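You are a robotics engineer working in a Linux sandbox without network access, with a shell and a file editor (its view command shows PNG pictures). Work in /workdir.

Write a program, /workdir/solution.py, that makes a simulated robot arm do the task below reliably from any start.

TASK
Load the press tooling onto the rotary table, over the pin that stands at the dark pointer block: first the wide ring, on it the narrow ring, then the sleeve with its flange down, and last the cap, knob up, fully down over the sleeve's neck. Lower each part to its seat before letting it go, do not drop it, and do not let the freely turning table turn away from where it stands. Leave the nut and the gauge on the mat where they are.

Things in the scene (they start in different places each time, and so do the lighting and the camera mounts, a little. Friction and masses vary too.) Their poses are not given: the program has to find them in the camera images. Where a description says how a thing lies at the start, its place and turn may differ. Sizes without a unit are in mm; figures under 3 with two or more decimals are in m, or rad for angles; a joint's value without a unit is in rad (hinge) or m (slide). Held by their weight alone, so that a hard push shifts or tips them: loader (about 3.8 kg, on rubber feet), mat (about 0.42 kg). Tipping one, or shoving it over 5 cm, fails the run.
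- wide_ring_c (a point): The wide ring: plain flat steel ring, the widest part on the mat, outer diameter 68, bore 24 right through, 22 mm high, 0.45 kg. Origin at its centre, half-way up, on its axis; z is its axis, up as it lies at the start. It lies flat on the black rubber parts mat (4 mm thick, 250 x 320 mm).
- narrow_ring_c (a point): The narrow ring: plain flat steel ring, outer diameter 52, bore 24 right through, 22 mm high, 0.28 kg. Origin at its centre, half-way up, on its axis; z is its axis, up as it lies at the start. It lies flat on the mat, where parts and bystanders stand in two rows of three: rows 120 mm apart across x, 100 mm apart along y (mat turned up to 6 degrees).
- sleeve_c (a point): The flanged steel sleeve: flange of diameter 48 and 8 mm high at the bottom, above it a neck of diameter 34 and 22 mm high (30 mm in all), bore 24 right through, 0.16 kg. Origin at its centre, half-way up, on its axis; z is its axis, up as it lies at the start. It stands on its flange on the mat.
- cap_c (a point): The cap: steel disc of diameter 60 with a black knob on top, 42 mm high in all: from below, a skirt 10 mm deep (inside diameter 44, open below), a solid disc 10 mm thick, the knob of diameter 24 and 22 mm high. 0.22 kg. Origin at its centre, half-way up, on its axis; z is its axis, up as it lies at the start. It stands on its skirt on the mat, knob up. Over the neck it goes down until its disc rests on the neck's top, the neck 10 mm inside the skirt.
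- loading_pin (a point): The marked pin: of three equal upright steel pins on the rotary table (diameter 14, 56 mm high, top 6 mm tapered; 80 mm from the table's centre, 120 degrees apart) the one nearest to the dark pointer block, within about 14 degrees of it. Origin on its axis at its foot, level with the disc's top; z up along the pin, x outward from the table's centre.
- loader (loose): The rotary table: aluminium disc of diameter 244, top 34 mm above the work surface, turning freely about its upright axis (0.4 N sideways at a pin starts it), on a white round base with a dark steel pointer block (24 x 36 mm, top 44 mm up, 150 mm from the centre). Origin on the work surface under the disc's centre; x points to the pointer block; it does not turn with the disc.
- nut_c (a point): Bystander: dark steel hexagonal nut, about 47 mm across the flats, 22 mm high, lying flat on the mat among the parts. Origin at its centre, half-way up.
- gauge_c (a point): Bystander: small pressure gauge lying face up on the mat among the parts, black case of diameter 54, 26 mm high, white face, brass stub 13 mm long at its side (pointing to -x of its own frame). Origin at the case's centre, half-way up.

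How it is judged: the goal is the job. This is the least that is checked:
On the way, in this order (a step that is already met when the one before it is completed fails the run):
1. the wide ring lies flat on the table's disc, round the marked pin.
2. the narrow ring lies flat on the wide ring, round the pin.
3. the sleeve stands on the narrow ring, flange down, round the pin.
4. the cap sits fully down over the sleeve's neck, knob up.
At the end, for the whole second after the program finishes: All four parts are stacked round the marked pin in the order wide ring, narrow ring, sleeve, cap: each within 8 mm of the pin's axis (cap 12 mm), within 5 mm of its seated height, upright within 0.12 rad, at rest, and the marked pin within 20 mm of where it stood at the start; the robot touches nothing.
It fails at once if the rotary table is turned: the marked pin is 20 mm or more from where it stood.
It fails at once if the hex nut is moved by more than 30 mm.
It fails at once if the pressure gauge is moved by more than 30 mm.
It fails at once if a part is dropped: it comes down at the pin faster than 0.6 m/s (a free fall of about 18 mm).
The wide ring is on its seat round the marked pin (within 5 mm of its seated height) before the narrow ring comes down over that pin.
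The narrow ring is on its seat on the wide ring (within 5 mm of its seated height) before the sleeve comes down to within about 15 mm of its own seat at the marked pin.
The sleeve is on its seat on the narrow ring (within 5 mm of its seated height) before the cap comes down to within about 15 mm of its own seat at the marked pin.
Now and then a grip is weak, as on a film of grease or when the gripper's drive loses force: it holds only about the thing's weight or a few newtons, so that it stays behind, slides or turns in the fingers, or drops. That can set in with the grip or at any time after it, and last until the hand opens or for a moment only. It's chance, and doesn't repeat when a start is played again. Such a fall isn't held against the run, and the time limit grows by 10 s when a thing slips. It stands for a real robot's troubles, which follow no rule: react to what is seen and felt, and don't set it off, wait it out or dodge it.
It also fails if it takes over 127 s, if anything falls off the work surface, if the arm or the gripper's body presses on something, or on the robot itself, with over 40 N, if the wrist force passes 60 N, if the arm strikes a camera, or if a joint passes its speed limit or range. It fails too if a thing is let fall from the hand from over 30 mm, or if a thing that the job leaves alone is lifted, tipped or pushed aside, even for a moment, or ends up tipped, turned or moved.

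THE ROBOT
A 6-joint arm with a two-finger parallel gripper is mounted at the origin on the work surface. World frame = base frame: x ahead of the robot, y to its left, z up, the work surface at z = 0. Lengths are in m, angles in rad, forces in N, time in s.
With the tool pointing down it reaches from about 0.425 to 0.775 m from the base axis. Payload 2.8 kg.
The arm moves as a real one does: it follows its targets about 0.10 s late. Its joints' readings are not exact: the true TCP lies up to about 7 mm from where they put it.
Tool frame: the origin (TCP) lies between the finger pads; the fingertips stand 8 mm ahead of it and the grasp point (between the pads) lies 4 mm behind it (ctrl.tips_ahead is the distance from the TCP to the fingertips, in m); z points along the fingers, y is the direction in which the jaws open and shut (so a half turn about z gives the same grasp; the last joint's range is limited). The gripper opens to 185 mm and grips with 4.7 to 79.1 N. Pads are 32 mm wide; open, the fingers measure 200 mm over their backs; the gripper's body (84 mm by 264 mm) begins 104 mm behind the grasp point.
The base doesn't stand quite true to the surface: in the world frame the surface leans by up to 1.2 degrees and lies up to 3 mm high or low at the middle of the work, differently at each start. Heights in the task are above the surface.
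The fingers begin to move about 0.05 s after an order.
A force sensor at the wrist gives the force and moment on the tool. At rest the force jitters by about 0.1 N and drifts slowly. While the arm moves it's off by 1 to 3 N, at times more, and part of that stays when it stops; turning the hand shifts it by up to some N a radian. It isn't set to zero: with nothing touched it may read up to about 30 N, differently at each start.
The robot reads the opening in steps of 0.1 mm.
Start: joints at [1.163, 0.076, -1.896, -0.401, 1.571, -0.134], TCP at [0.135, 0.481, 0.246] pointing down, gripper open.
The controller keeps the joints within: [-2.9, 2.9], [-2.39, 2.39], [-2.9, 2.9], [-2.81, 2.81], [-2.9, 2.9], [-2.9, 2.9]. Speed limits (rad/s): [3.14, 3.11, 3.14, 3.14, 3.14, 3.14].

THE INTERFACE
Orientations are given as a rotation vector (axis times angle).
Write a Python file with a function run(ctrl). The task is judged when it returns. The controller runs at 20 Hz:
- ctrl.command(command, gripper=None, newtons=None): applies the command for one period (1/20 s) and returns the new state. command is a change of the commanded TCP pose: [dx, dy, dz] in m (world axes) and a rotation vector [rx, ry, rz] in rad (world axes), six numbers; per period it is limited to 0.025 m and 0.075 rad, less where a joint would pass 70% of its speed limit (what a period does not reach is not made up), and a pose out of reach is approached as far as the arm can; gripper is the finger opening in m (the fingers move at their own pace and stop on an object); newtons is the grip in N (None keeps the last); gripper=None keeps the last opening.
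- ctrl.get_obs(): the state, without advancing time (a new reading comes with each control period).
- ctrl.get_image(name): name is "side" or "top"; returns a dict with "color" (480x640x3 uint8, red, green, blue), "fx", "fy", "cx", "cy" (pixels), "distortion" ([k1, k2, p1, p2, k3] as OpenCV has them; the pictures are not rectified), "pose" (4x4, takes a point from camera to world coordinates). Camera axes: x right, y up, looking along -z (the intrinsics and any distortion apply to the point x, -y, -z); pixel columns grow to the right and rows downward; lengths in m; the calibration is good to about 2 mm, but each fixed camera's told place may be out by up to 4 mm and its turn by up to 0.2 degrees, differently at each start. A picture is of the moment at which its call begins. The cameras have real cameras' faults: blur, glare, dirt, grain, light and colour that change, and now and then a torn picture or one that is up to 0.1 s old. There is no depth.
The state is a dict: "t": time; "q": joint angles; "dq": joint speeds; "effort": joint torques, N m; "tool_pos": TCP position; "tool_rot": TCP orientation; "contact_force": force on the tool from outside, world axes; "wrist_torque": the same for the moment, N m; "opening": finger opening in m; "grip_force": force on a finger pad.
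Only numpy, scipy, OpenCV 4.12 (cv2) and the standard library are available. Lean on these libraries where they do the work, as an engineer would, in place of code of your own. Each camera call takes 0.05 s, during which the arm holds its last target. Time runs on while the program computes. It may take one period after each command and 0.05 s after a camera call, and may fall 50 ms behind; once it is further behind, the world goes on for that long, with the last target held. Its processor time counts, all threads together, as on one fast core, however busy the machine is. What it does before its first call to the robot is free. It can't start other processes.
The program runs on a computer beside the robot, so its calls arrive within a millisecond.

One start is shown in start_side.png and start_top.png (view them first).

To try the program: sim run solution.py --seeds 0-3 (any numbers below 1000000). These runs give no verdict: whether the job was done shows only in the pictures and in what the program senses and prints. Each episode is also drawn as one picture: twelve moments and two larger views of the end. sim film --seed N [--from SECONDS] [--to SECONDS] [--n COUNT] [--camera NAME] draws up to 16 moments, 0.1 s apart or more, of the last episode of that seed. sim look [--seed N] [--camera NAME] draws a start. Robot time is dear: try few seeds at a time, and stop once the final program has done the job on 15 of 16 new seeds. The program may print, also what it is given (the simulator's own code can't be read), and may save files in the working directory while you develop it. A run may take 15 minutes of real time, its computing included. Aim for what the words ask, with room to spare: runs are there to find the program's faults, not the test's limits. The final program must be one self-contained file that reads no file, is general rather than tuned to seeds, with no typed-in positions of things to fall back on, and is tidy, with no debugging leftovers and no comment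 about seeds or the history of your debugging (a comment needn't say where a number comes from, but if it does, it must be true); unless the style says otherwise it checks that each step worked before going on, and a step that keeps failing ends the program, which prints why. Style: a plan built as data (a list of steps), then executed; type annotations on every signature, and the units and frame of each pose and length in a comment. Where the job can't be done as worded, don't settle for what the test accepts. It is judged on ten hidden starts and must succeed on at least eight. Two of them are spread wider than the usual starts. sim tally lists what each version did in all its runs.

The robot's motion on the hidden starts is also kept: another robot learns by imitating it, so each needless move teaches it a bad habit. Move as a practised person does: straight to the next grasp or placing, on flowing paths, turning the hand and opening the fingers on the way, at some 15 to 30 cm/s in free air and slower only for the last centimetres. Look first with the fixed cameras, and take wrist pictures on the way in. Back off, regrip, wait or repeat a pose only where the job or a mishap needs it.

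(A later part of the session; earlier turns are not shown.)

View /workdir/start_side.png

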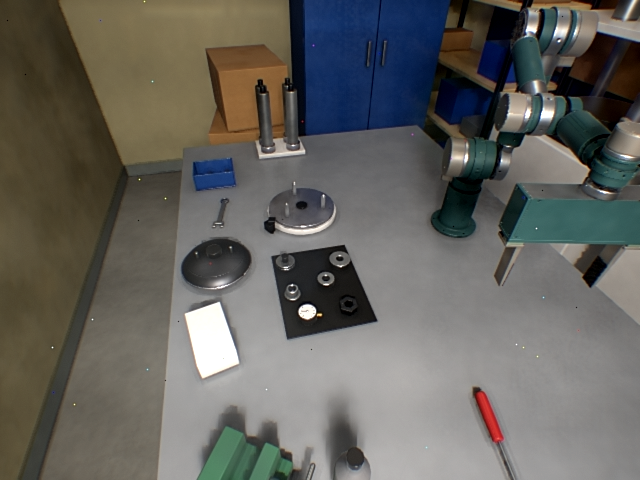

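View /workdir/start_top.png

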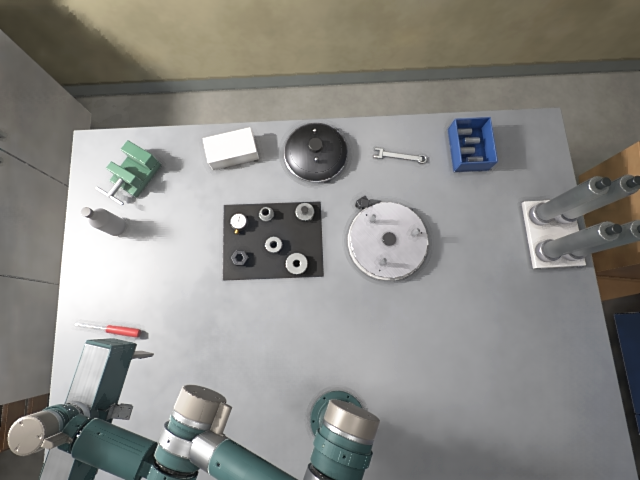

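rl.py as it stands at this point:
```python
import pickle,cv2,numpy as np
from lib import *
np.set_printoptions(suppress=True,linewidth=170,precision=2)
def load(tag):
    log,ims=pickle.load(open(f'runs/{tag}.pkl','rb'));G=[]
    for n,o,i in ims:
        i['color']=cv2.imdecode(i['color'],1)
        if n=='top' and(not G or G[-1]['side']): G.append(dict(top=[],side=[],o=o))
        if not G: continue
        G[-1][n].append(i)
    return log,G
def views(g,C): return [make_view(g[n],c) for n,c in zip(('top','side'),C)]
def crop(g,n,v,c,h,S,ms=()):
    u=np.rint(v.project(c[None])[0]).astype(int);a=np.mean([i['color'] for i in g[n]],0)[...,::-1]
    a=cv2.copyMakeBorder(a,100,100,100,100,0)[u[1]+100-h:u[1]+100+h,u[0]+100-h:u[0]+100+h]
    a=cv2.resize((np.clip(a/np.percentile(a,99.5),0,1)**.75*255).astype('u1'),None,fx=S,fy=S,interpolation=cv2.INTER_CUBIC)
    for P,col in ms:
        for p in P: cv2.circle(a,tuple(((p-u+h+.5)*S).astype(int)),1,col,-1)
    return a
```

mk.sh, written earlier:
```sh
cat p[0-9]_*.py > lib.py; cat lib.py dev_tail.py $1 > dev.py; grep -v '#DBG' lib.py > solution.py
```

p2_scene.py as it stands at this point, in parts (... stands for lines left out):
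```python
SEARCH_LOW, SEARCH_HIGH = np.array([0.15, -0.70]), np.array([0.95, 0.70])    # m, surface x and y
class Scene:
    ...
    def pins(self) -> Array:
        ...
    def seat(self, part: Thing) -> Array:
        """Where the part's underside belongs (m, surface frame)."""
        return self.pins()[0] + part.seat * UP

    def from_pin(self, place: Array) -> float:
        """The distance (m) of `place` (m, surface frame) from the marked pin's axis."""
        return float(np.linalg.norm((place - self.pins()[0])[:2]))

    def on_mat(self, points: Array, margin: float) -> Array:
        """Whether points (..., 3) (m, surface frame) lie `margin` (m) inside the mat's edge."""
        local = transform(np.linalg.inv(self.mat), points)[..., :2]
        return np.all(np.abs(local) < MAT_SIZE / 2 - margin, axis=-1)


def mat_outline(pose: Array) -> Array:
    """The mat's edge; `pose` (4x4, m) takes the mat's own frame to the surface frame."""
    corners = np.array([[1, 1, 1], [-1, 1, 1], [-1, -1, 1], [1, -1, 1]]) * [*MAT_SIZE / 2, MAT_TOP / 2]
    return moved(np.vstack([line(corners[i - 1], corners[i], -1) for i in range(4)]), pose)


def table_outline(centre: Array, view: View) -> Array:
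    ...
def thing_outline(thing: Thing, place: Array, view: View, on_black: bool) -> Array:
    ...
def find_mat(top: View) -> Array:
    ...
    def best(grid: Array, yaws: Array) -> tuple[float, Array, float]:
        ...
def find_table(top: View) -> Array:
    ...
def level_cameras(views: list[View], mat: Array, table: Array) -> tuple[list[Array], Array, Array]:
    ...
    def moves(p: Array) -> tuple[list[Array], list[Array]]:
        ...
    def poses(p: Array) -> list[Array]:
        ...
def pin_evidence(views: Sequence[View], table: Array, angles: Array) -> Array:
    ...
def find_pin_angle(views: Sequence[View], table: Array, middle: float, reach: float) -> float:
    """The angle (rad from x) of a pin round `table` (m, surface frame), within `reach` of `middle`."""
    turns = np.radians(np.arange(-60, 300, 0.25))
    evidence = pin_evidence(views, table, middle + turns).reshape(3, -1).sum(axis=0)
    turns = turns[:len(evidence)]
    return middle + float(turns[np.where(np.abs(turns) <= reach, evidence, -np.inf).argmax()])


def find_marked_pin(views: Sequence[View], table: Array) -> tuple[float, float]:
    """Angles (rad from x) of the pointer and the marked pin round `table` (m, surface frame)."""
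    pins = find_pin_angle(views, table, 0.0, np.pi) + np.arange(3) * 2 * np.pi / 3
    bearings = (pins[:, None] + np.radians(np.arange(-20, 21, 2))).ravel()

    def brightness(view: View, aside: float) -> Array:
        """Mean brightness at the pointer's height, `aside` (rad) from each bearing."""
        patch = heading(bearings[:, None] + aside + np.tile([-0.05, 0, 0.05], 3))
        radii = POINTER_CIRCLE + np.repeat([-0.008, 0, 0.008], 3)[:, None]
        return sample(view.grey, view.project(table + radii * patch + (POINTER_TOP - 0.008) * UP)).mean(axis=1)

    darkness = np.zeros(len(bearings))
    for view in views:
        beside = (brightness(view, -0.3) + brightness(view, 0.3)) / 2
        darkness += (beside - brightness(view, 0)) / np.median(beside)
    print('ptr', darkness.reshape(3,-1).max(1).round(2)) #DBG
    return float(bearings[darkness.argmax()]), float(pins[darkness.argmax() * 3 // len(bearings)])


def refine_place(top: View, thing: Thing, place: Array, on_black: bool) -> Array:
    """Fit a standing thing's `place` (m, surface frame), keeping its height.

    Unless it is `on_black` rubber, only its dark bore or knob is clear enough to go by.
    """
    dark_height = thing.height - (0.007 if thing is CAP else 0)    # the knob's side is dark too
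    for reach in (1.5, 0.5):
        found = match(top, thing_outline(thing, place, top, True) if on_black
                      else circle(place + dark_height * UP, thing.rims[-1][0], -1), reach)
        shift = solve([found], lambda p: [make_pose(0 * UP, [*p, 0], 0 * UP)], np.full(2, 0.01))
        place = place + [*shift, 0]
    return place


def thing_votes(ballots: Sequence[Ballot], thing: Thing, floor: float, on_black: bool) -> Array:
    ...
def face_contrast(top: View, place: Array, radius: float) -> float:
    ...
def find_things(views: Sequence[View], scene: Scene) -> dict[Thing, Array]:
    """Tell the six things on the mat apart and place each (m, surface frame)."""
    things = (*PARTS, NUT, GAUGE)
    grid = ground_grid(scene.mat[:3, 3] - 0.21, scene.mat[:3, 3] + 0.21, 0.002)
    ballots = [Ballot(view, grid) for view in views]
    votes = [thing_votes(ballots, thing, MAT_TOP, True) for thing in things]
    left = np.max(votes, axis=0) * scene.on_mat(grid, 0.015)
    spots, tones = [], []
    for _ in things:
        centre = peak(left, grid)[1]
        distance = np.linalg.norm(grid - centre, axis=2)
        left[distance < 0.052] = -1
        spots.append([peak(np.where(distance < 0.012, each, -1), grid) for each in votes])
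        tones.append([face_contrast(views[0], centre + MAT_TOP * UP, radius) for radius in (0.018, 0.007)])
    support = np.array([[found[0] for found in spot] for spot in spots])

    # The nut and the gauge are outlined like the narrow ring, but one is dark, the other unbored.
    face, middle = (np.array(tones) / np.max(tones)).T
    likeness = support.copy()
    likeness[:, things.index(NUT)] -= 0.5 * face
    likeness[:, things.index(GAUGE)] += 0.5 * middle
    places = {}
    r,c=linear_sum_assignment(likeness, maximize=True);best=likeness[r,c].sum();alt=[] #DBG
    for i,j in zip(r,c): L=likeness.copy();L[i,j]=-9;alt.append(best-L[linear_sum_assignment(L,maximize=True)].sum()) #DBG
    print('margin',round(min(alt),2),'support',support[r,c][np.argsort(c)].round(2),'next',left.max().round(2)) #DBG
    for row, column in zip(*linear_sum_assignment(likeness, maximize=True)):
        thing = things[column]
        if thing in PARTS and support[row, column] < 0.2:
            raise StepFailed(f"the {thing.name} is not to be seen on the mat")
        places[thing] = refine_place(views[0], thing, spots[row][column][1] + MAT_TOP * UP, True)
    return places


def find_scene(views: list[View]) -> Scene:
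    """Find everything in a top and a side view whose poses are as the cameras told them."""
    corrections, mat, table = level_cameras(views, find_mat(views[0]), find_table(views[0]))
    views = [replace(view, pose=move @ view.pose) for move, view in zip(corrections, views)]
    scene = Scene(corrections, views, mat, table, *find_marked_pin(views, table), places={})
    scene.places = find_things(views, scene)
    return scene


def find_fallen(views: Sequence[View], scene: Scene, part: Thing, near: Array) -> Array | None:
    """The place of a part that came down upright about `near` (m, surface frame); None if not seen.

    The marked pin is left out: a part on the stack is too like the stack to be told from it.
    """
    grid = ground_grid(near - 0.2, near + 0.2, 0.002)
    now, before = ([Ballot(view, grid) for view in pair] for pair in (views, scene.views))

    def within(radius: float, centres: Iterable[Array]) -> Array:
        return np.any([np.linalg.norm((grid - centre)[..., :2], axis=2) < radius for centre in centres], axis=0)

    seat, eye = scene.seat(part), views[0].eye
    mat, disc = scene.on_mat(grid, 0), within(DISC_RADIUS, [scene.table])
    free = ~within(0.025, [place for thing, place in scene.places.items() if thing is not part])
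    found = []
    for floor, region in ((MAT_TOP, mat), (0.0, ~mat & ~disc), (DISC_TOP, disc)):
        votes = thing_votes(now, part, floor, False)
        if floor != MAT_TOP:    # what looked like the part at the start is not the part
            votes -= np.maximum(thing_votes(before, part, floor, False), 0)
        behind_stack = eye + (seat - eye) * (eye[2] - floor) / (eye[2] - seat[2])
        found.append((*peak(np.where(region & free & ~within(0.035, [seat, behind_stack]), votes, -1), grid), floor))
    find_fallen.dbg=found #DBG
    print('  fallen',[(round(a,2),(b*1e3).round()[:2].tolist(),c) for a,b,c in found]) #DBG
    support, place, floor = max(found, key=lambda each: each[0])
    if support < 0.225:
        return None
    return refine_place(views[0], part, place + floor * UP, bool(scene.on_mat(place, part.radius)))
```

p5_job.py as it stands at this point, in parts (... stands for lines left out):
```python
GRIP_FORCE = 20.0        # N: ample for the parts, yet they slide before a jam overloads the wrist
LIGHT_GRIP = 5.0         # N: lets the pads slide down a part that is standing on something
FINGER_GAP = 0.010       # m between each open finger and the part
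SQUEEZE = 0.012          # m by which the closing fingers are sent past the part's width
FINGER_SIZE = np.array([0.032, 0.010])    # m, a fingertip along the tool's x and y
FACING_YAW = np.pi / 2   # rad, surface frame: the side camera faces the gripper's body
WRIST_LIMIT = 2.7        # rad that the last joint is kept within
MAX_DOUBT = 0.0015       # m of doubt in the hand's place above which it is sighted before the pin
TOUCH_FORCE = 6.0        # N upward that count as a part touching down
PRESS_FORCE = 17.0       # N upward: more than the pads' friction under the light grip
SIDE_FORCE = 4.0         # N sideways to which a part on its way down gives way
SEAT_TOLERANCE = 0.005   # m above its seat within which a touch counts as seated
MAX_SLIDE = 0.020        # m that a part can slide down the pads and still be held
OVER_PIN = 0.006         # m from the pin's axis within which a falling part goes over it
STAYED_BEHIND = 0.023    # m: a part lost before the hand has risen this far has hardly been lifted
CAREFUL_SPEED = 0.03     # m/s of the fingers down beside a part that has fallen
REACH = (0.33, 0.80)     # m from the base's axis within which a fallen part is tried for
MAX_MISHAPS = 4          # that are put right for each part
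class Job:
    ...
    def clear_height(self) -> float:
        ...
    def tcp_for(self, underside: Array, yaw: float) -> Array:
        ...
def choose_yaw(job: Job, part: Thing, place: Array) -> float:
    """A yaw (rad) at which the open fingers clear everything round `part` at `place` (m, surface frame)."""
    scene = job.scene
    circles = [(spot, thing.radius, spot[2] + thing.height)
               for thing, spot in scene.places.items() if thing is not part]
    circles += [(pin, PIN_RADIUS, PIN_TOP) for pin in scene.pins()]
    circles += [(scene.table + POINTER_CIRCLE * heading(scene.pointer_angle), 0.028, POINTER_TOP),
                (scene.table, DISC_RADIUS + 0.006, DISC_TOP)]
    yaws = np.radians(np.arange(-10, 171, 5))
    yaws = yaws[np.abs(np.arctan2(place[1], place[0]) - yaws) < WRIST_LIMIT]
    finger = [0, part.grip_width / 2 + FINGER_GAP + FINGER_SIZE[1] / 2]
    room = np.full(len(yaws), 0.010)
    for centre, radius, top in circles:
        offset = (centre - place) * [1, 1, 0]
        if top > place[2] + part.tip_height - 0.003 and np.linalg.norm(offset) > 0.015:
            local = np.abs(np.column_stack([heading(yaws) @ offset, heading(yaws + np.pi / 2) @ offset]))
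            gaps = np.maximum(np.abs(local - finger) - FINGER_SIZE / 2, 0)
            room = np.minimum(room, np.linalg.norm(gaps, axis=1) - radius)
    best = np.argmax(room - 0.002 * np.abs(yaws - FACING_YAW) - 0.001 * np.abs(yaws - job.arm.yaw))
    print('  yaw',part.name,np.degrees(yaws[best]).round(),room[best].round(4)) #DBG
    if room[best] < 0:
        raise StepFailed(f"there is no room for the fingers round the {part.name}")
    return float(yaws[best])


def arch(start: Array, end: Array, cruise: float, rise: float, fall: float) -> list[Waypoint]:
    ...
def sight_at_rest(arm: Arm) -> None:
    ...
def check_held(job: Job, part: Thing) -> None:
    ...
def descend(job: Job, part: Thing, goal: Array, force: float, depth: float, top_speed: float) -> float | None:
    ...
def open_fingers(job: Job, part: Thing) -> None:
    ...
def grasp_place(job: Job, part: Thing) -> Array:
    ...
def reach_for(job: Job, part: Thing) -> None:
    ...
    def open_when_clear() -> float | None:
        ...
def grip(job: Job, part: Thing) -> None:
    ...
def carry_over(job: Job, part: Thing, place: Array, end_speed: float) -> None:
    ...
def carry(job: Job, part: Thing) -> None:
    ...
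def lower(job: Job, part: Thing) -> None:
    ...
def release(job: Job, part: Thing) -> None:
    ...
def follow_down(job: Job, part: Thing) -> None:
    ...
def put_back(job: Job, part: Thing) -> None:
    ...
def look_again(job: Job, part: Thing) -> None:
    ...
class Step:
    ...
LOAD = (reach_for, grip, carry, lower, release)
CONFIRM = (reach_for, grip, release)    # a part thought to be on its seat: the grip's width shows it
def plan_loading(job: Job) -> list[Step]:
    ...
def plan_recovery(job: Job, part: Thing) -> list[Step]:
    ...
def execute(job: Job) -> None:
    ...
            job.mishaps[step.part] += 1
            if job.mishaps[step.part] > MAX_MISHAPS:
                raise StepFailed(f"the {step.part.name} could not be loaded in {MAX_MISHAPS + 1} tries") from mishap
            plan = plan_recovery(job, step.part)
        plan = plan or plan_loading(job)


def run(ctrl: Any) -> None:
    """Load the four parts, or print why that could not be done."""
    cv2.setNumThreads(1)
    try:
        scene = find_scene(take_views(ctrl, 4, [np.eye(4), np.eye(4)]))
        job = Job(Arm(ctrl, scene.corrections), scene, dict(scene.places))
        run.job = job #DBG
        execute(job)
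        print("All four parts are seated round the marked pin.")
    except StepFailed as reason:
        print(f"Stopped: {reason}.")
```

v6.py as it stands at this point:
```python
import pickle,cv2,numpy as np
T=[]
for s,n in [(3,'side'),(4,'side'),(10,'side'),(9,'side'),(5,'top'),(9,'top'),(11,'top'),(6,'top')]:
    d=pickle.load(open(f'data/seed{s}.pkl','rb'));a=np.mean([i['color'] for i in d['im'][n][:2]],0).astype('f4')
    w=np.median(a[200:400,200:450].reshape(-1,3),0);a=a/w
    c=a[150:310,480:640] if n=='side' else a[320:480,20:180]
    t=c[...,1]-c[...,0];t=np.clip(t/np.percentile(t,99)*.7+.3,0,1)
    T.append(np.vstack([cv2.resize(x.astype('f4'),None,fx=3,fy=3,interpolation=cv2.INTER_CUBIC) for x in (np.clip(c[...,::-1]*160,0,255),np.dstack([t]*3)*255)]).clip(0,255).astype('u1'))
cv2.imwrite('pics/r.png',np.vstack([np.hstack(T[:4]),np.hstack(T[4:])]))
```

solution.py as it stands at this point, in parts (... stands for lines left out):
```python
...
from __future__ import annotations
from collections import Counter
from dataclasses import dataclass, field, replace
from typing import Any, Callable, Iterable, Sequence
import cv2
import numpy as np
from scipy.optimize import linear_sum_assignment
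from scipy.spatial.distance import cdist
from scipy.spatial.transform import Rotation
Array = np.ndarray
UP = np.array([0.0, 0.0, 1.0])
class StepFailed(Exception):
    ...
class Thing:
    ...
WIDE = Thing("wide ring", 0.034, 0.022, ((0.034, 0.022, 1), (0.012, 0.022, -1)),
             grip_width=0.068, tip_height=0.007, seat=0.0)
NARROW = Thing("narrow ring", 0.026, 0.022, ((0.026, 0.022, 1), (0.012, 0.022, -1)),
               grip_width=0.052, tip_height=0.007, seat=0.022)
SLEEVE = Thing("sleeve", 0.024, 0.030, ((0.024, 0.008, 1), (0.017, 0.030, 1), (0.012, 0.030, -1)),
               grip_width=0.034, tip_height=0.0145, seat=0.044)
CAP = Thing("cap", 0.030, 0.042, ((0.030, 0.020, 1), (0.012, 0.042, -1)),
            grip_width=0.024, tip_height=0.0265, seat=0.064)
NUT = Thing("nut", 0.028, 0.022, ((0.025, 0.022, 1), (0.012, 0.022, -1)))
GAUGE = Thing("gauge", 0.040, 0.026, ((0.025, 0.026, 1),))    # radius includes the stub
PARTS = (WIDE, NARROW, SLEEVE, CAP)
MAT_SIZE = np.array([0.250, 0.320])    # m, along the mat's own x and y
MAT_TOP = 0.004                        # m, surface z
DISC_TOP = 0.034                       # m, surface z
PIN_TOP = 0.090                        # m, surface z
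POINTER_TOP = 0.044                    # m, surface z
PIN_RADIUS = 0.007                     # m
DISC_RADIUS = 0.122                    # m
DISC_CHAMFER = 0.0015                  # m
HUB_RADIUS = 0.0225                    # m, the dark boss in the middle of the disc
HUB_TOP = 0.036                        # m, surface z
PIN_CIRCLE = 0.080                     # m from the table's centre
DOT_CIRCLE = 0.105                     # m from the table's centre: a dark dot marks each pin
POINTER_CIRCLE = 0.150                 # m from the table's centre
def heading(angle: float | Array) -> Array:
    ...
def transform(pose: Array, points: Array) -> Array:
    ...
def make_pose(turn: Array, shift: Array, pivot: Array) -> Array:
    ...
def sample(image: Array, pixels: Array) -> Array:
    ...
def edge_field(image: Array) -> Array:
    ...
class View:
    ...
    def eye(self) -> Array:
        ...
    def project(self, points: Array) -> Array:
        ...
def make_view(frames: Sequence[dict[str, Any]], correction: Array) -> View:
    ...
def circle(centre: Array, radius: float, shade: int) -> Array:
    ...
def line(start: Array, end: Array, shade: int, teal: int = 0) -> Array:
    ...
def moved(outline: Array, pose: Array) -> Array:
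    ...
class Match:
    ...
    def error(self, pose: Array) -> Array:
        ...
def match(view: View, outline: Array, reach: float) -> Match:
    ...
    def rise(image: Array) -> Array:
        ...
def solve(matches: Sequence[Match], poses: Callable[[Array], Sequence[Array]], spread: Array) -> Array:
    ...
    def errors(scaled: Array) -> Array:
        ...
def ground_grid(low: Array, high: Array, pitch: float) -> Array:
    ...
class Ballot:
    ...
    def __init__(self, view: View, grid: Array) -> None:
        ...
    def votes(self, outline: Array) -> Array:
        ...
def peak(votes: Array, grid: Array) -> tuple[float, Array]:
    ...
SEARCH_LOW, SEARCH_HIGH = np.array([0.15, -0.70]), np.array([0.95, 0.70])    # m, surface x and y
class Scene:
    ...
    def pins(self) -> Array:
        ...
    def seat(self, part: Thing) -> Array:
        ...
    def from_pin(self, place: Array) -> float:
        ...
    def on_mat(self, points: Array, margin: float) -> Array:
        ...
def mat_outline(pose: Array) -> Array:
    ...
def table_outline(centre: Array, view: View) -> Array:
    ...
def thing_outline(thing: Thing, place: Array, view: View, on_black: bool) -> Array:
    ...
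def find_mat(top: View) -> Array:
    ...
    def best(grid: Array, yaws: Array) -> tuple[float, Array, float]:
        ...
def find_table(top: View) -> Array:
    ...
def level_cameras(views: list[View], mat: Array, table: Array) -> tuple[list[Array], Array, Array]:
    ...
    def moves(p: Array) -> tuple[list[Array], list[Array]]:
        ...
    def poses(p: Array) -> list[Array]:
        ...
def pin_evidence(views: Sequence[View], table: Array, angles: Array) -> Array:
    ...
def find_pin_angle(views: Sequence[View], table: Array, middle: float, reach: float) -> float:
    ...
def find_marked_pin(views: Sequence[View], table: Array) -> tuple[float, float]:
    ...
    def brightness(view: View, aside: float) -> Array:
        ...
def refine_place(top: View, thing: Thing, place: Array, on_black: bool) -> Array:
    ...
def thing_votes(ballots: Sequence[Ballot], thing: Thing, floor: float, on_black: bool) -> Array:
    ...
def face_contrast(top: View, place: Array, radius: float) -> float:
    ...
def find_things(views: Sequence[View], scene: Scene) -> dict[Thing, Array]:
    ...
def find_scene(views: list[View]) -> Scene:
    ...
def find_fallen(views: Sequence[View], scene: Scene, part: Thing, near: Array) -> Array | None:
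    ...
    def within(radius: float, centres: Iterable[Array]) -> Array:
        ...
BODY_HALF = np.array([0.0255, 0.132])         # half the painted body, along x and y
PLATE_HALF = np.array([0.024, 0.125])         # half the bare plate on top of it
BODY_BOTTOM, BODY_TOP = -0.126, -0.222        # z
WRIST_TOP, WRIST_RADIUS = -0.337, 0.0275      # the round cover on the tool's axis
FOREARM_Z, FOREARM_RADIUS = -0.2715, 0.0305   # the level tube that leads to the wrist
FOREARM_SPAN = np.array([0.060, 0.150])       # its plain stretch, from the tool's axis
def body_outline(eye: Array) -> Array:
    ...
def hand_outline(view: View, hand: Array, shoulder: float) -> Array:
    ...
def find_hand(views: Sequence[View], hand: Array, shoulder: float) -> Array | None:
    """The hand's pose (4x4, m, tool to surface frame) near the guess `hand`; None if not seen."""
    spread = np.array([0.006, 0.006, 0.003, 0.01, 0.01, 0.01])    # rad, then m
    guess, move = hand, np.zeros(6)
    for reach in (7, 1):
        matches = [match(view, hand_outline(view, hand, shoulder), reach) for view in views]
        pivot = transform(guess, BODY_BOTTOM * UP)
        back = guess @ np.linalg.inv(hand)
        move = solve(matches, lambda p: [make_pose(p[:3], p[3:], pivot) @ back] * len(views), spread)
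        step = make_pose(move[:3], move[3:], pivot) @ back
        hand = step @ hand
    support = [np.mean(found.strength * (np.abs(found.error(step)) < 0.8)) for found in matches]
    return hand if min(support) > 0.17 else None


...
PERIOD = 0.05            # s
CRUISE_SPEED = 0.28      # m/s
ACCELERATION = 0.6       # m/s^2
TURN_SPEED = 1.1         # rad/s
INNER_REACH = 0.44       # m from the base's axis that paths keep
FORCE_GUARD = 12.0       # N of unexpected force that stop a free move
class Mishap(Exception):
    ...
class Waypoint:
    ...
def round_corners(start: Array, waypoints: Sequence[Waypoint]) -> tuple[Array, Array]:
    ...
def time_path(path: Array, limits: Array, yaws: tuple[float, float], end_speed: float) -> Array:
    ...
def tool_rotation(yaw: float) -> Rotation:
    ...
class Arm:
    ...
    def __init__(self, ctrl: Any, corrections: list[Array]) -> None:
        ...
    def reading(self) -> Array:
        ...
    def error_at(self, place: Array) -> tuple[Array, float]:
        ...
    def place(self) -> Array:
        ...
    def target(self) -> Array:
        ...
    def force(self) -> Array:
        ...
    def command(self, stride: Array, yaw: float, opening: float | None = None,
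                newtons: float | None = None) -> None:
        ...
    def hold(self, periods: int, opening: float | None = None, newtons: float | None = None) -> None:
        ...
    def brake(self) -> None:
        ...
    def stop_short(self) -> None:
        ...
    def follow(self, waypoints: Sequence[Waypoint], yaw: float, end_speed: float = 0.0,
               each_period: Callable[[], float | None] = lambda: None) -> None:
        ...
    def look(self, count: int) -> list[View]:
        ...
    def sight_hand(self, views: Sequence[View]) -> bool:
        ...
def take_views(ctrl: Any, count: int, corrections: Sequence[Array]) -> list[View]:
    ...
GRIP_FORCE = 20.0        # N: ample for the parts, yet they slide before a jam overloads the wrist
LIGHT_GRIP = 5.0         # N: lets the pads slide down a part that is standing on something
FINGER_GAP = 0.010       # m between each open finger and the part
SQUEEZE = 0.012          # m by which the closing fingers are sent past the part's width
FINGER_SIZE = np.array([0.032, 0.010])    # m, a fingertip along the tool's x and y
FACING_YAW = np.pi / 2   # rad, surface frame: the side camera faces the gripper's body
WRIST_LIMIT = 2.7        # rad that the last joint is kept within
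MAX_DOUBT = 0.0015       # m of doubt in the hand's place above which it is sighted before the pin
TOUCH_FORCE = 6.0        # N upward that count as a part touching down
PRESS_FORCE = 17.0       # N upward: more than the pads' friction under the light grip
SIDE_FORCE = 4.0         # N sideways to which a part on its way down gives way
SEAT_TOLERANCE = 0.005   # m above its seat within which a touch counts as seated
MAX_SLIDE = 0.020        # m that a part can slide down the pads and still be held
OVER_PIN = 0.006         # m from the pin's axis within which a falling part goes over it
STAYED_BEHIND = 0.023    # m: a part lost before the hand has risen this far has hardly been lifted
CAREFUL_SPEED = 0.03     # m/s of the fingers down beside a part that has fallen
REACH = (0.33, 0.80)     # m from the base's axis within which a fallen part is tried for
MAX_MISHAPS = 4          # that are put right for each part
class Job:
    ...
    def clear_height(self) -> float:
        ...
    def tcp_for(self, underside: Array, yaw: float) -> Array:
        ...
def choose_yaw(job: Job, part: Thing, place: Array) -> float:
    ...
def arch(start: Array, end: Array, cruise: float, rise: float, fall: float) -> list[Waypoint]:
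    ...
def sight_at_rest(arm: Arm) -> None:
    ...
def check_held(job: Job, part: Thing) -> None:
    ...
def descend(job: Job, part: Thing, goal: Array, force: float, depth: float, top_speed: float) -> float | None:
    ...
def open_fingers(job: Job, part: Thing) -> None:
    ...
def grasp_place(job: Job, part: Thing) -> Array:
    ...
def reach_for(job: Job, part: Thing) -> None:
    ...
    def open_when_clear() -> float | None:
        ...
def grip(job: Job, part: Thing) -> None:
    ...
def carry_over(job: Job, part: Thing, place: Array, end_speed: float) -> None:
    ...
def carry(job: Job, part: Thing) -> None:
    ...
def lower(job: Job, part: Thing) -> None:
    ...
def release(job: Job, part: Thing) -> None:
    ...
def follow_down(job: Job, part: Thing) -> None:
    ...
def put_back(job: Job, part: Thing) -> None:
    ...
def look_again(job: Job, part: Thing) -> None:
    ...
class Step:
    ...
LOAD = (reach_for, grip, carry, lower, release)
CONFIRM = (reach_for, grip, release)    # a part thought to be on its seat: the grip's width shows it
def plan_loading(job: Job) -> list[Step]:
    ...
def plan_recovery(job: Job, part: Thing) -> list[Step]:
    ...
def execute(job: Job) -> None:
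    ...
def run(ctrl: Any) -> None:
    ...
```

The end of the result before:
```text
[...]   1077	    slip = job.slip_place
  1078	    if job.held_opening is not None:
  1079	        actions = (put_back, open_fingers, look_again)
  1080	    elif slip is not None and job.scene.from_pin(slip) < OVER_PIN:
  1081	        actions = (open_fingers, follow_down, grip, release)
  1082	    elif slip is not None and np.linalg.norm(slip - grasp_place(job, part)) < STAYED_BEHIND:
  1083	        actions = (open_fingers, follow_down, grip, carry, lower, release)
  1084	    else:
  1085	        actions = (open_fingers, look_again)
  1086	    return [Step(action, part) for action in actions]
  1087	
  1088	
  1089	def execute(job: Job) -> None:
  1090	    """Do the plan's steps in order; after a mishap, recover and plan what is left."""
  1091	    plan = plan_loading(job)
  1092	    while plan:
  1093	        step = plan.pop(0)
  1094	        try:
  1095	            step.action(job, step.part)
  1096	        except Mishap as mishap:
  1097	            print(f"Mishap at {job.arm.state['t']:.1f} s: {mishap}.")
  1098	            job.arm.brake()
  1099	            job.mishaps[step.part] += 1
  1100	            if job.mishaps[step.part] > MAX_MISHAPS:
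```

```bash
cd /workdir; python3 - <<'E'
def sub(s,a,b):
    assert a in s,a
    return s.replace(a,b)
s=open('p2_scene.py').read()
a=s.index("def find_marked_pin(");b=s.index("def refine_place(")
s=s[:a]+'''def pointer_evidence(view: View, mat: Array, table: Array, bearings: Array) -> Array:
    """How dark a view is, against its sides, where a pointer at each of `bearings` (rad) would be.

    `mat` (4x4) and `table` are in m, in the surface frame. The black mat behind counts for nothing.
    """
    turns, radii = (each.ravel() for each in np.meshgrid([-0.05, 0, 0.05], np.linspace(-0.014, 0.010, 5)))

    def patch(aside: float) -> tuple[Array, Array]:
        """Brightness on patches `aside` (rad) from the bearings, and where they are clear of the mat."""
        points = table + (POINTER_CIRCLE + radii[:, None]) * heading(bearings[:, None] + aside + turns)
        points += (POINTER_TOP - 0.008) * UP
        behind = view.eye + (points - view.eye) * view.eye[2] / (view.eye[2] - points[..., 2:])
        return sample(view.grey, view.project(points)), ~on_mat(mat, behind, -0.004)

    beside, beside_clear = np.concatenate([patch(-0.3), patch(0.3)], axis=2)
    usual = np.median(beside)
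    ground = ((beside * beside_clear).sum(axis=1) + usual) / (beside_clear.sum(axis=1) + 1)
    brightness, clear = patch(0)
    return ((ground[:, None] - brightness) * clear).sum(axis=1) / np.maximum(clear.sum(axis=1), 6) / usual


def find_marked_pin(views: Sequence[View], mat: Array, table: Array) -> tuple[float, float]:
    """Angles (rad from x) of the pointer and the marked pin round `table` (m, surface frame)."""
    pins = find_pin_angle(views, table, 0.0, np.pi) + np.arange(3) * 2 * np.pi / 3
    bearings = (pins[:, None] + np.radians(np.arange(-20, 21, 2))).ravel()
    darkness = np.sum([pointer_evidence(view, mat, table, bearings) for view in views], axis=0)
    print('ptr', darkness.reshape(3,-1).max(1).round(2),[pointer_evidence(view, mat, table, bearings).reshape(3,-1).max(1).round(2) for view in views]) #DBG
    best = darkness.argmax()
    return float(bearings[best]), float(pins[best * 3 // len(bearings)])


'''+s[b:]
s=sub(s,"find_marked_pin(views, table), places","find_marked_pin(views, mat, table), places")
a=s.index("    def on_mat(self");b=s.index("def mat_outline(")
s=s[:a].rstrip()+'''


def on_mat(mat: Array, points: Array, margin: float) -> Array:
    """Whether points (..., 3) lie `margin` inside the edge of the mat posed at `mat` (m, surface frame)."""
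    local = transform(np.linalg.inv(mat), points)[..., :2]
    return np.all(np.abs(local) < MAT_SIZE / 2 - margin, axis=-1)


'''+s[b:]
s=s.replace("scene.on_mat(","on_mat(scene.mat, ")
s=sub(s,'''        found.append((*peak(np.where(region & free & ~within(0.035, [seat, behind_stack]), votes, -1), grid), floor))
''','''        region = region & free & ~within(0.035, [seat, behind_stack])
        found.append((*peak(np.where(region, votes, -1), grid), floor))
''')
open('p2_scene.py','w').write(s)
s=open('p5_job.py').read()
s=sub(s,"    if room[best] < 0:\n","    if room[best] < -0.004:    # the sizes above are generous by about this much\n")
s=sub(s,'''def run(ctrl''','''def survey(ctrl: Any) -> Scene:
    """Find the scene from the start pose, with more pictures if the first do not show it."""
    as_told = [np.eye(4), np.eye(4)]
    try:
        return find_scene(take_views(ctrl, 4, as_told))
    except StepFailed:
        return find_scene(take_views(ctrl, 12, as_told))


def run(ctrl''')
s=sub(s,"        scene = find_scene(take_views(ctrl, 4, [np.eye(4), np.eye(4)]))\n","        scene = survey(ctrl)\n")
open('p5_job.py','w').write(s)
E
sh mk.sh; cat > t12.py <<'E'
from rl import *
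import io,contextlib,re
Gs=[(s,{n:d['im'][n][:4] for n in d['im']}) for s in range(12) for d in [pickle.load(open(f'data/seed{s}.pkl','rb'))]]
Gs+=[(12+i,load(t)[1][0]) for i,t in enumerate(re.findall(r'saved (\d+)',open('o1.txt').read()))]
for s,g in Gs:
    with contextlib.redirect_stdout(io.StringIO()) as f: sc=find_scene(views(g,[np.eye(4)]*2))
    V=sc.views;t=np.radians(np.arange(-60,300,.25));e=pin_evidence(V,sc.table,sc.pin_angle+t).reshape(3,-1).sum(0);t=t[:480]
    print(s,[l for l in f.getvalue().split('\n') if l.startswith('ptr')][0].replace('array',''),'pin peak %.1f next %.1f'%(e.max(),e[abs(t)>.1].max()),'d %.0f'%np.degrees(sc.pin_angle-sc.pointer_angle))
E
python3 t12.py
```

```text
0 ptr [0.05 1.87 0.1 ] [([0.01, 0.65, 0.02]), ([0.05, 1.33, 0.09])] pin peak 37.8 next 6.1 d 12
1 ptr [0.68 0.05 0.15] [([0.39, 0.  , 0.05]), ([0.7 , 0.05, 0.12])] pin peak 53.4 next 4.2 d -16
2 ptr [0.03 0.11 1.  ] [([-0.01,  0.01,  0.45]), ([0.05, 0.12, 0.55])] pin peak 37.2 next 8.9 d 10
3 ptr [0.13 0.   1.09] [([0.03, 0.  , 0.25]), ([0.1 , 0.01, 0.84])] pin peak 44.6 next 7.6 d -6
4 ptr [0.16 0.21 1.12] [([0.01, 0.02, 0.35]), ([0.17, 0.2 , 0.87])] pin peak 34.3 next 9.7 d 0
5 ptr [-0.    0.01  0.72] [([-0.  ,  0.  ,  0.15]), ([-0.  ,  0.01,  0.63])] pin peak 49.9 next 3.1 d 20
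6 ptr [0.12 0.03 1.11] [([ 0.04, -0.01,  0.5 ]), ([0.11, 0.04, 0.62])] pin peak 47.8 next 4.0 d -12
7 ptr [0.09 1.13 0.1 ] [([0.01, 0.58, 0.08]), ([0.09, 0.77, 0.03])] pin peak 54.6 next 4.5 d -2
8 ptr [ 0.85 -0.    0.04] [([ 0.43, -0.  ,  0.04]), ([0.53, 0.02, 0.02])] pin peak 43.1 next 7.2 d 2
9 ptr [0.09 0.81 0.08] [([0.07, 0.38, 0.05]), ([0.08, 0.65, 0.04])] pin peak 45.9 next 5.1 d 0
10 ptr [0.29 2.3  0.18] [([0.  , 0.56, 0.05]), ([0.3 , 1.9 , 0.18])] pin peak 33.6 next 4.7 d 16
11 ptr [0.13 0.15 0.93] [([ 0.01, -0.  ,  0.21]), ([0.13, 0.15, 0.74])] pin peak 37.5 next 5.7 d 8
12 ptr [0.5  0.07 0.93] [([0.37, 0.01, 0.21]), ([0.21, 0.07, 0.72])] pin peak 49.8 next 4.6 d 14
13 ptr [ 0.03 -0.02  0.88] [([ 0.  , -0.01,  0.26]), ([ 0.04, -0.  ,  0.76])] pin peak 53.9 next 4.9 d 16
14 ptr [0.   1.08 0.1 ] [([0.01, 0.38, 0.07]), ([0.  , 0.82, 0.05])] pin peak 55.2 next 4.7 d 0
15 ptr [0.63 0.02 0.09] [([0.44, 0.01, 0.06]), ([0.24, 0.05, 0.04])] pin peak 39.5 next 6.9 d 16
16 ptr [0.06 1.19 0.12] [([-0.  ,  0.46,  0.06]), ([0.08, 0.83, 0.06])] pin peak 50.1 next 7.0 d 10
17 ptr [1.36 0.13 0.19] [([0.55, 0.02, 0.06]), ([0.83, 0.12, 0.16])] pin peak 37.9 next 1.6 d -16
18 ptr [0.74 0.05 0.17] [([0.31, 0.  , 0.07]), ([0.55, 0.04, 0.15])] pin peak 48.1 next 4.6 d -8
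19 ptr [1.1  0.05 0.12] [([0.42, 0.01, 0.08]), ([0.75, 0.06, 0.04])] pin peak 48.6 next 3.3 d 10
```

```bash
cd /workdir; cat > t13.py <<'E'
from rl import *
import io,contextlib
T=[]
for tag in('2281586','2281579'):
    g=load(tag)[1][0]
    with contextlib.redirect_stdout(io.StringIO()): sc=find_scene(views(g,[np.eye(4)]*2))
    P=sc.table+.15*heading(sc.pin_angle+(np.arange(3)[:,None]*2*np.pi/3+np.radians(np.arange(-20,21,4))).ravel())+.036*UP
    T.append(np.hstack([crop(g,n,v,sc.table,80,4,[(v.project(P),(0,0,255))]) for n,v in zip(('top','side'),sc.views)]))
cv2.imwrite('pics/r.png',np.vstack(T))
E
python3 t13.py
```

View /workdir/pics/r.png

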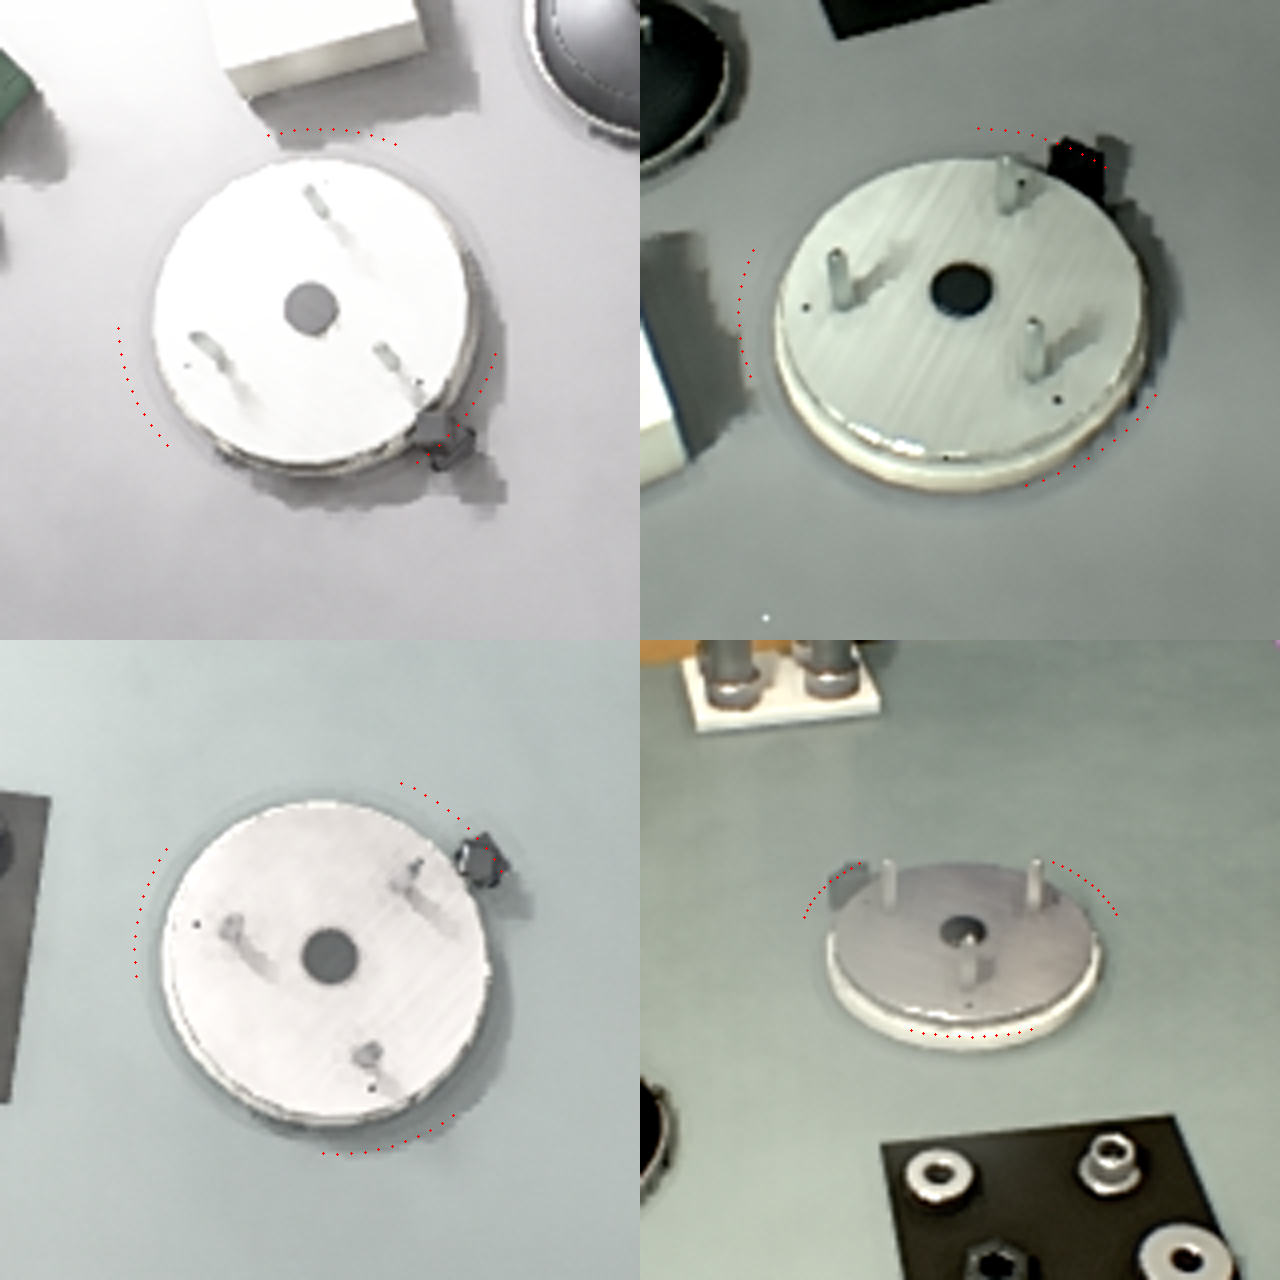

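```bash
cd /workdir; sed -i 's/np.arange(-20, 21, 2)/np.arange(-16, 17, 2)/' p2_scene.py; python3 - <<'E'
s=open('p3_hand.py').read()
a=s.index("    guess, move = hand");b=s.index("    support = [")
s=s[:a]+'''    guess, pivot = hand, transform(hand, BODY_BOTTOM * UP)
    for reach in (7, 1):
        matches = [match(view, hand_outline(view, hand, shoulder), reach) for view in views]
        back = guess @ np.linalg.inv(hand)    # the prior stays centred on the guess
        move = solve(matches, lambda p: [make_pose(p[:3], p[3:], pivot) @ back] * len(views), spread)
        step = make_pose(move[:3], move[3:], pivot) @ back
        hand = step @ hand
'''+s[b:]
open('p3_hand.py','w').write(s)
E
sh mk.sh; python3 t12.py | awk '{print $1,$3,$4,$5,$NF}' | xargs; sed -n '1,75p;275,310p;705,850p' solution.py; awk 'length>120' solution.py; grep -n "DBG\|dbg\|seed" solution.py; python3 - <<'E'
import ast
t=ast.parse(open('/workdir/solution.py').read())
for f in ast.walk(t):
    if isinstance(f,ast.FunctionDef) and (f.returns is None or any(a.annotation is None and a.arg!='self' for a in f.args.args)): print('unannotated',f.name)
names=[n.id for n in ast.walk(t) if isinstance(n,ast.Name) and isinstance(n.ctx,ast.Load)]+[n.attr for n in ast.walk(t) if isinstance(n,ast.Attribute)]
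for n in ast.walk(t):
    if isinstance(n,(ast.FunctionDef,ast.ClassDef)) and n.name not in names: print('unused',n.name)
    if isinstance(n,ast.Name) and isinstance(n.ctx,ast.Store) and n.id not in names and n.id!='_': print('unused',n.id)
    if isinstance(n,ast.alias) and (n.asname or n.name) not in names: print('unused import',n.name)
E
```

```text
0 [0.03 1.87 0.1 12 1 [0.68 0.05 0.15] -16 2 [-0.01 0.1 1. 10 3 [ 0.12 -0.04 -6 4 [0.12 0.18 1.12] 0 5 [-0. -0. 0.7] 16 6 [0.12 0.02 1.11] -12 7 [0.07 1.12 0.06] -2 8 [ 0.85 -0. 2 9 [0.09 0.81 0.08] 0 10 [0.29 2.31 0.18] 16 11 [0.09 0.09 0.92] 8 12 [0.5 0.07 0.93] 14 13 [ 0.03 -0.02 16 14 [-0. 1.07 0.1 0 15 [0.63 0.02 0.09] 16 16 [0.06 1.19 0.09] 10 17 [1.37 0.13 0.19] -16 18 [0.74 0.05 0.17] -8 19 [1.1 0.05 0.12] 10
"""Stack four press-tooling parts over the marked pin of a rotary table.

Lengths are in m, angles in rad, forces in N and times in s, unless a comment says px.
Frames:
  world    the robot's base frame, in which the controller reports and is commanded.
  surface  the world frame levelled onto the work surface as the cameras see it, so that
           z is the height above that surface. All seeing and planning is done in it.
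  tool     origin at the TCP, z along the fingers, y along the jaws' travel.

The cameras and the arm are each out by more than the parts' clearance. So the hand is
located in the same pictures as the parts, and the difference from the arm's own reading
is taken out of every target. Seating is confirmed by touch.
"""
from __future__ import annotations

from collections import Counter
from dataclasses import dataclass, field, replace
from typing import Any, Callable, Iterable, Sequence

import cv2
import numpy as np
from scipy.optimize import linear_sum_assignment
from scipy.spatial.distance import cdist
from scipy.spatial.transform import Rotation

Array = np.ndarray
UP = np.array([0.0, 0.0, 1.0])


class StepFailed(Exception):
    """A step cannot be completed; the message says why."""


# ---------------------------------------------------------------- the things

@dataclass(frozen=True)
class Thing:
    """A round thing standing upright. Sizes in m, heights from its own underside."""
    name: str
    radius: float                                 # of its widest section
    height: float
    rims: tuple[tuple[float, float, int], ...]    # radius, height, +1 bright / -1 dark inside
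    grip_width: float = 0.0                       # diameter of the section that is gripped
    tip_height: float = 0.0                       # where the fingertips go
    seat: float = 0.0                             # its underside above the disc, once loaded


WIDE = Thing("wide ring", 0.034, 0.022, ((0.034, 0.022, 1), (0.012, 0.022, -1)),
             grip_width=0.068, tip_height=0.007, seat=0.0)
NARROW = Thing("narrow ring", 0.026, 0.022, ((0.026, 0.022, 1), (0.012, 0.022, -1)),
               grip_width=0.052, tip_height=0.007, seat=0.022)
SLEEVE = Thing("sleeve", 0.024, 0.030, ((0.024, 0.008, 1), (0.017, 0.030, 1), (0.012, 0.030, -1)),
               grip_width=0.034, tip_height=0.0145, seat=0.044)
CAP = Thing("cap", 0.030, 0.042, ((0.030, 0.020, 1), (0.012, 0.042, -1)),
            grip_width=0.024, tip_height=0.0265, seat=0.064)
NUT = Thing("nut", 0.028, 0.022, ((0.025, 0.022, 1), (0.012, 0.022, -1)))
GAUGE = Thing("gauge", 0.040, 0.026, ((0.025, 0.026, 1),))    # radius includes the stub
PARTS = (WIDE, NARROW, SLEEVE, CAP)

MAT_SIZE = np.array([0.250, 0.320])    # m, along the mat's own x and y
MAT_TOP = 0.004                        # m, surface z
DISC_TOP = 0.034                       # m, surface z
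PIN_TOP = 0.090                        # m, surface z
POINTER_TOP = 0.044                    # m, surface z
PIN_RADIUS = 0.007                     # m
DISC_RADIUS = 0.122                    # m
DISC_CHAMFER = 0.0015                  # m
HUB_RADIUS = 0.0225                    # m, the dark boss in the middle of the disc
HUB_TOP = 0.036                        # m, surface z
PIN_CIRCLE = 0.080                     # m from the table's centre
DOT_CIRCLE = 0.105                     # m from the table's centre: a dark dot marks each pin
POINTER_CIRCLE = 0.150                 # m from the table's centre


# ---------------------------------------------------------------- pictures and edges
    return float(votes[index]), grid[index]


# ---------------------------------------------------------------- finding the scene

SEARCH_LOW, SEARCH_HIGH = np.array([0.15, -0.70]), np.array([0.95, 0.70])    # m, surface x and y


@dataclass
class Scene:
    """What the cameras found. Places are in m, in the surface frame."""
    corrections: list[Array]      # 4x4 for the top and side camera: told pose to surface frame
    views: list[View]             # the top and the side view of the start
    mat: Array                    # 4x4, the mat's own frame to the surface frame
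    table: Array                  # the rotary table's centre, z = 0
    pointer_angle: float          # rad from x, about the table's centre
    pin_angle: float              # rad from x, about the table's centre: the marked pin
    places: dict[Thing, Array]    # the middle of each thing's underside

    def pins(self) -> Array:
        """The feet of the three pins (3, 3), the marked one first (m, surface frame)."""
        angles = self.pin_angle + np.arange(3) * 2 * np.pi / 3
        return self.table + PIN_CIRCLE * heading(angles) + DISC_TOP * UP

    def seat(self, part: Thing) -> Array:
        """Where the part's underside belongs (m, surface frame)."""
        return self.pins()[0] + part.seat * UP

    def from_pin(self, place: Array) -> float:
        """The distance (m) of `place` (m, surface frame) from the marked pin's axis."""
        return float(np.linalg.norm((place - self.pins()[0])[:2]))


def on_mat(mat: Array, points: Array, margin: float) -> Array:
    """Whether points (..., 3) lie `margin` inside the edge of the mat posed at `mat` (m, surface frame)."""
    local = transform(np.linalg.inv(mat), points)[..., :2]
        """
        spread, reach, noise = 0.005, 0.5, 0.0006    # m
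        if not self.sightings:
            return np.zeros(3), spread
        places, errors = (np.array(column) for column in zip(*self.sightings))
        kernel = np.exp(-0.5 * (cdist(np.vstack([places, place]), places) / reach) ** 2)
        gains = np.linalg.solve(kernel[:-1] + (noise / spread) ** 2 * np.eye(len(places)), kernel[-1])
        return gains @ errors, spread * float(np.sqrt(max(0.0, 1 - gains @ kernel[-1])))

    def place(self) -> Array:
        """Where the TCP is (m, surface frame)."""
        read = self.reading()[:3, 3]
        return read + self.error_at(read)[0]

    def target(self) -> Array:
        """Where the TCP has been sent (m, surface frame)."""
        return self.sent_place + self.error_at(self.sent_place)[0]

    def force(self) -> Array:
        """The mean wrist force over the last few periods, with the sensor's offset (N, world axes)."""
        return np.mean(self.forces[-4:], axis=0)

    def command(self, stride: Array, yaw: float, opening: float | None = None,
                newtons: float | None = None) -> None:
        """One period: move the target by `stride` (m, surface frame) and turn it to `yaw` (rad)."""
        turn = (tool_rotation(yaw) * self.sent_rotation.inv()).as_rotvec()
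        turn[:2] = np.clip(turn[:2], -0.002, 0.002)
        to_world = self.level[:3, :3].T
        self.state = self.ctrl.command(np.concatenate([to_world @ stride, to_world @ turn]), opening, newtons)
        self.forces.append(self.state["contact_force"])
        self.sent_place, self.sent_rotation = self.sent_place + stride, Rotation.from_rotvec(turn) * self.sent_rotation
        self.yaw, self.stride = yaw, stride

    def hold(self, periods: int, opening: float | None = None, newtons: float | None = None) -> None:
        """Keep still, while the fingers go to `opening` (m)."""
        for _ in range(periods):
            self.command(np.zeros(3), self.yaw, opening, newtons)

    def brake(self) -> None:
        """Come smoothly to rest."""
        while (speed := np.linalg.norm(self.stride) / PERIOD) > 0:
            self.command(self.stride * max(0, 1 - 2 * ACCELERATION * PERIOD / speed), self.yaw)

    def stop_short(self) -> None:
        """Stop at once, by taking the target back to where the arm has got to in height."""
        self.command((self.reading()[2, 3] - self.sent_place[2]) * UP, self.yaw)
        self.stride = np.zeros(3)

    def follow(self, waypoints: Sequence[Waypoint], yaw: float, end_speed: float = 0.0,
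               each_period: Callable[[], float | None] = lambda: None) -> None:
        """Flow through the waypoints, turning to `yaw` (rad) on the way and ending at `end_speed` (m/s).

        `each_period` may raise a Mishap, or return a new opening (m) for the fingers.
        """
        as_read = [replace(each, place=each.place - self.error_at(each.place)[0]) for each in waypoints]
        path, limits = round_corners(self.sent_place, as_read)
        if len(path) < 3:    # already there
            return
        for count, (*place, angle) in enumerate(time_path(path, limits, (self.yaw, yaw), end_speed)):
            self.command(np.array(place) - self.sent_place, angle, each_period())
            jolt = self.forces[-1] - np.median(self.forces[-6:], axis=0)
            if count > 5 and np.linalg.norm(jolt) > FORCE_GUARD:
                self.stop_short()
                raise Mishap("the hand met something on its way")
        if np.linalg.norm((self.reading()[:3, 3] - self.sent_place)[:2]) > 0.010:
            self.hold(6)
            self.sent_place = self.reading()[:3, 3]
            raise Mishap("the arm did not get where it was sent")

    def look(self, count: int) -> list[View]:
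        """The top and the side view, each the mean of `count` pictures."""
        views = take_views(self.ctrl, count, self.corrections)
        self.state = self.ctrl.get_obs()
        return views

    def sight_hand(self, views: Sequence[View]) -> bool:
        """Learn the arm's error here from views of the resting hand; False if it was not seen."""
        guess = self.reading()
        read = guess[:3, 3].copy()
        guess[:3, 3] = self.place()
        seen = find_hand(views, guess, self.state["q"][0])
        if seen is None or np.linalg.norm(seen[:3, 3] - guess[:3, 3]) > 0.004 + 3 * self.error_at(read)[1]:
            return False
        self.sightings.append((read, seen[:3, 3] - read))
        return True


def take_views(ctrl: Any, count: int, corrections: Sequence[Array]) -> list[View]:
    """The top and the side view; `corrections` (4x4, m) take their told poses to the surface frame."""
    return [make_view([ctrl.get_image(name) for _ in range(count)], correction)
            for name, correction in zip(("top", "side"), corrections)]


# ---------------------------------------------------------------- the steps

GRIP_FORCE = 20.0        # N: ample for the parts, yet they slide before a jam overloads the wrist
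LIGHT_GRIP = 5.0         # N: lets the pads slide down a part that is standing on something
FINGER_GAP = 0.010       # m between each open finger and the part
SQUEEZE = 0.012          # m by which the closing fingers are sent past the part's width
FINGER_SIZE = np.array([0.032, 0.010])    # m, a fingertip along the tool's x and y
FACING_YAW = np.pi / 2   # rad, surface frame: the side camera faces the gripper's body
WRIST_LIMIT = 2.7        # rad that the last joint is kept within
MAX_DOUBT = 0.0015       # m of doubt in the hand's place above which it is sighted before the pin
TOUCH_FORCE = 6.0        # N upward that count as a part touching down
PRESS_FORCE = 17.0       # N upward: more than the pads' friction under the light grip
SIDE_FORCE = 4.0         # N sideways to which a part on its way down gives way
SEAT_TOLERANCE = 0.005   # m above its seat within which a touch counts as seated
MAX_SLIDE = 0.020        # m that a part can slide down the pads and still be held
OVER_PIN = 0.006         # m from the pin's axis within which a falling part goes over it
STAYED_BEHIND = 0.023    # m: a part lost before the hand has risen this far has hardly been lifted
CAREFUL_SPEED = 0.03     # m/s of the fingers down beside a part that has fallen
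REACH = (0.33, 0.80)     # m from the base's axis within which a fallen part is tried for
MAX_MISHAPS = 4          # that are put right for each part


@dataclass
class Job:
    """All that the steps share. Places are in m, in the surface frame."""
    arm: Arm
    scene: Scene
    homes: dict[Thing, Array]                        # where each thing stood at the start
    loaded: list[Thing] = field(default_factory=list)
    mishaps: Counter[Thing] = field(default_factory=Counter)
    held_opening: float | None = None                # m, as read on gripping; None if nothing is held
    slip_place: Array | None = None                  # of the TCP when the last grip gave way, if it did
    free_force: Array = field(default_factory=lambda: np.zeros(3))    # N, world axes: with the part in the air
    in_hand: Array = field(default_factory=lambda: np.zeros(3))    # the held part's underside: m, tool frame

    def clear_height(self) -> float:
        """The top of the pins, or of the stack if that is higher (m, surface z)."""
        return max([PIN_TOP, *(DISC_TOP + part.seat + part.height for part in self.loaded)])

    def tcp_for(self, underside: Array, yaw: float) -> Array:
        """The TCP's place that puts the held part at `underside` (m, surface frame), at `yaw` (rad)."""
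        return underside - tool_rotation(yaw).apply(self.in_hand)


def choose_yaw(job: Job, part: Thing, place: Array) -> float:
    """A yaw (rad) at which the open fingers clear everything round `part` at `place` (m, surface frame)."""
    scene = job.scene
    circles = [(spot, thing.radius, spot[2] + thing.height)
               for thing, spot in scene.places.items() if thing is not part]
    circles += [(pin, PIN_RADIUS, PIN_TOP) for pin in scene.pins()]
    circles += [(scene.table + POINTER_CIRCLE * heading(scene.pointer_angle), 0.028, POINTER_TOP),
                (scene.table, DISC_RADIUS + 0.006, DISC_TOP)]
    yaws = np.radians(np.arange(-10, 171, 5))
unused run
unused import annotations
unused __init__
unused __init__
```

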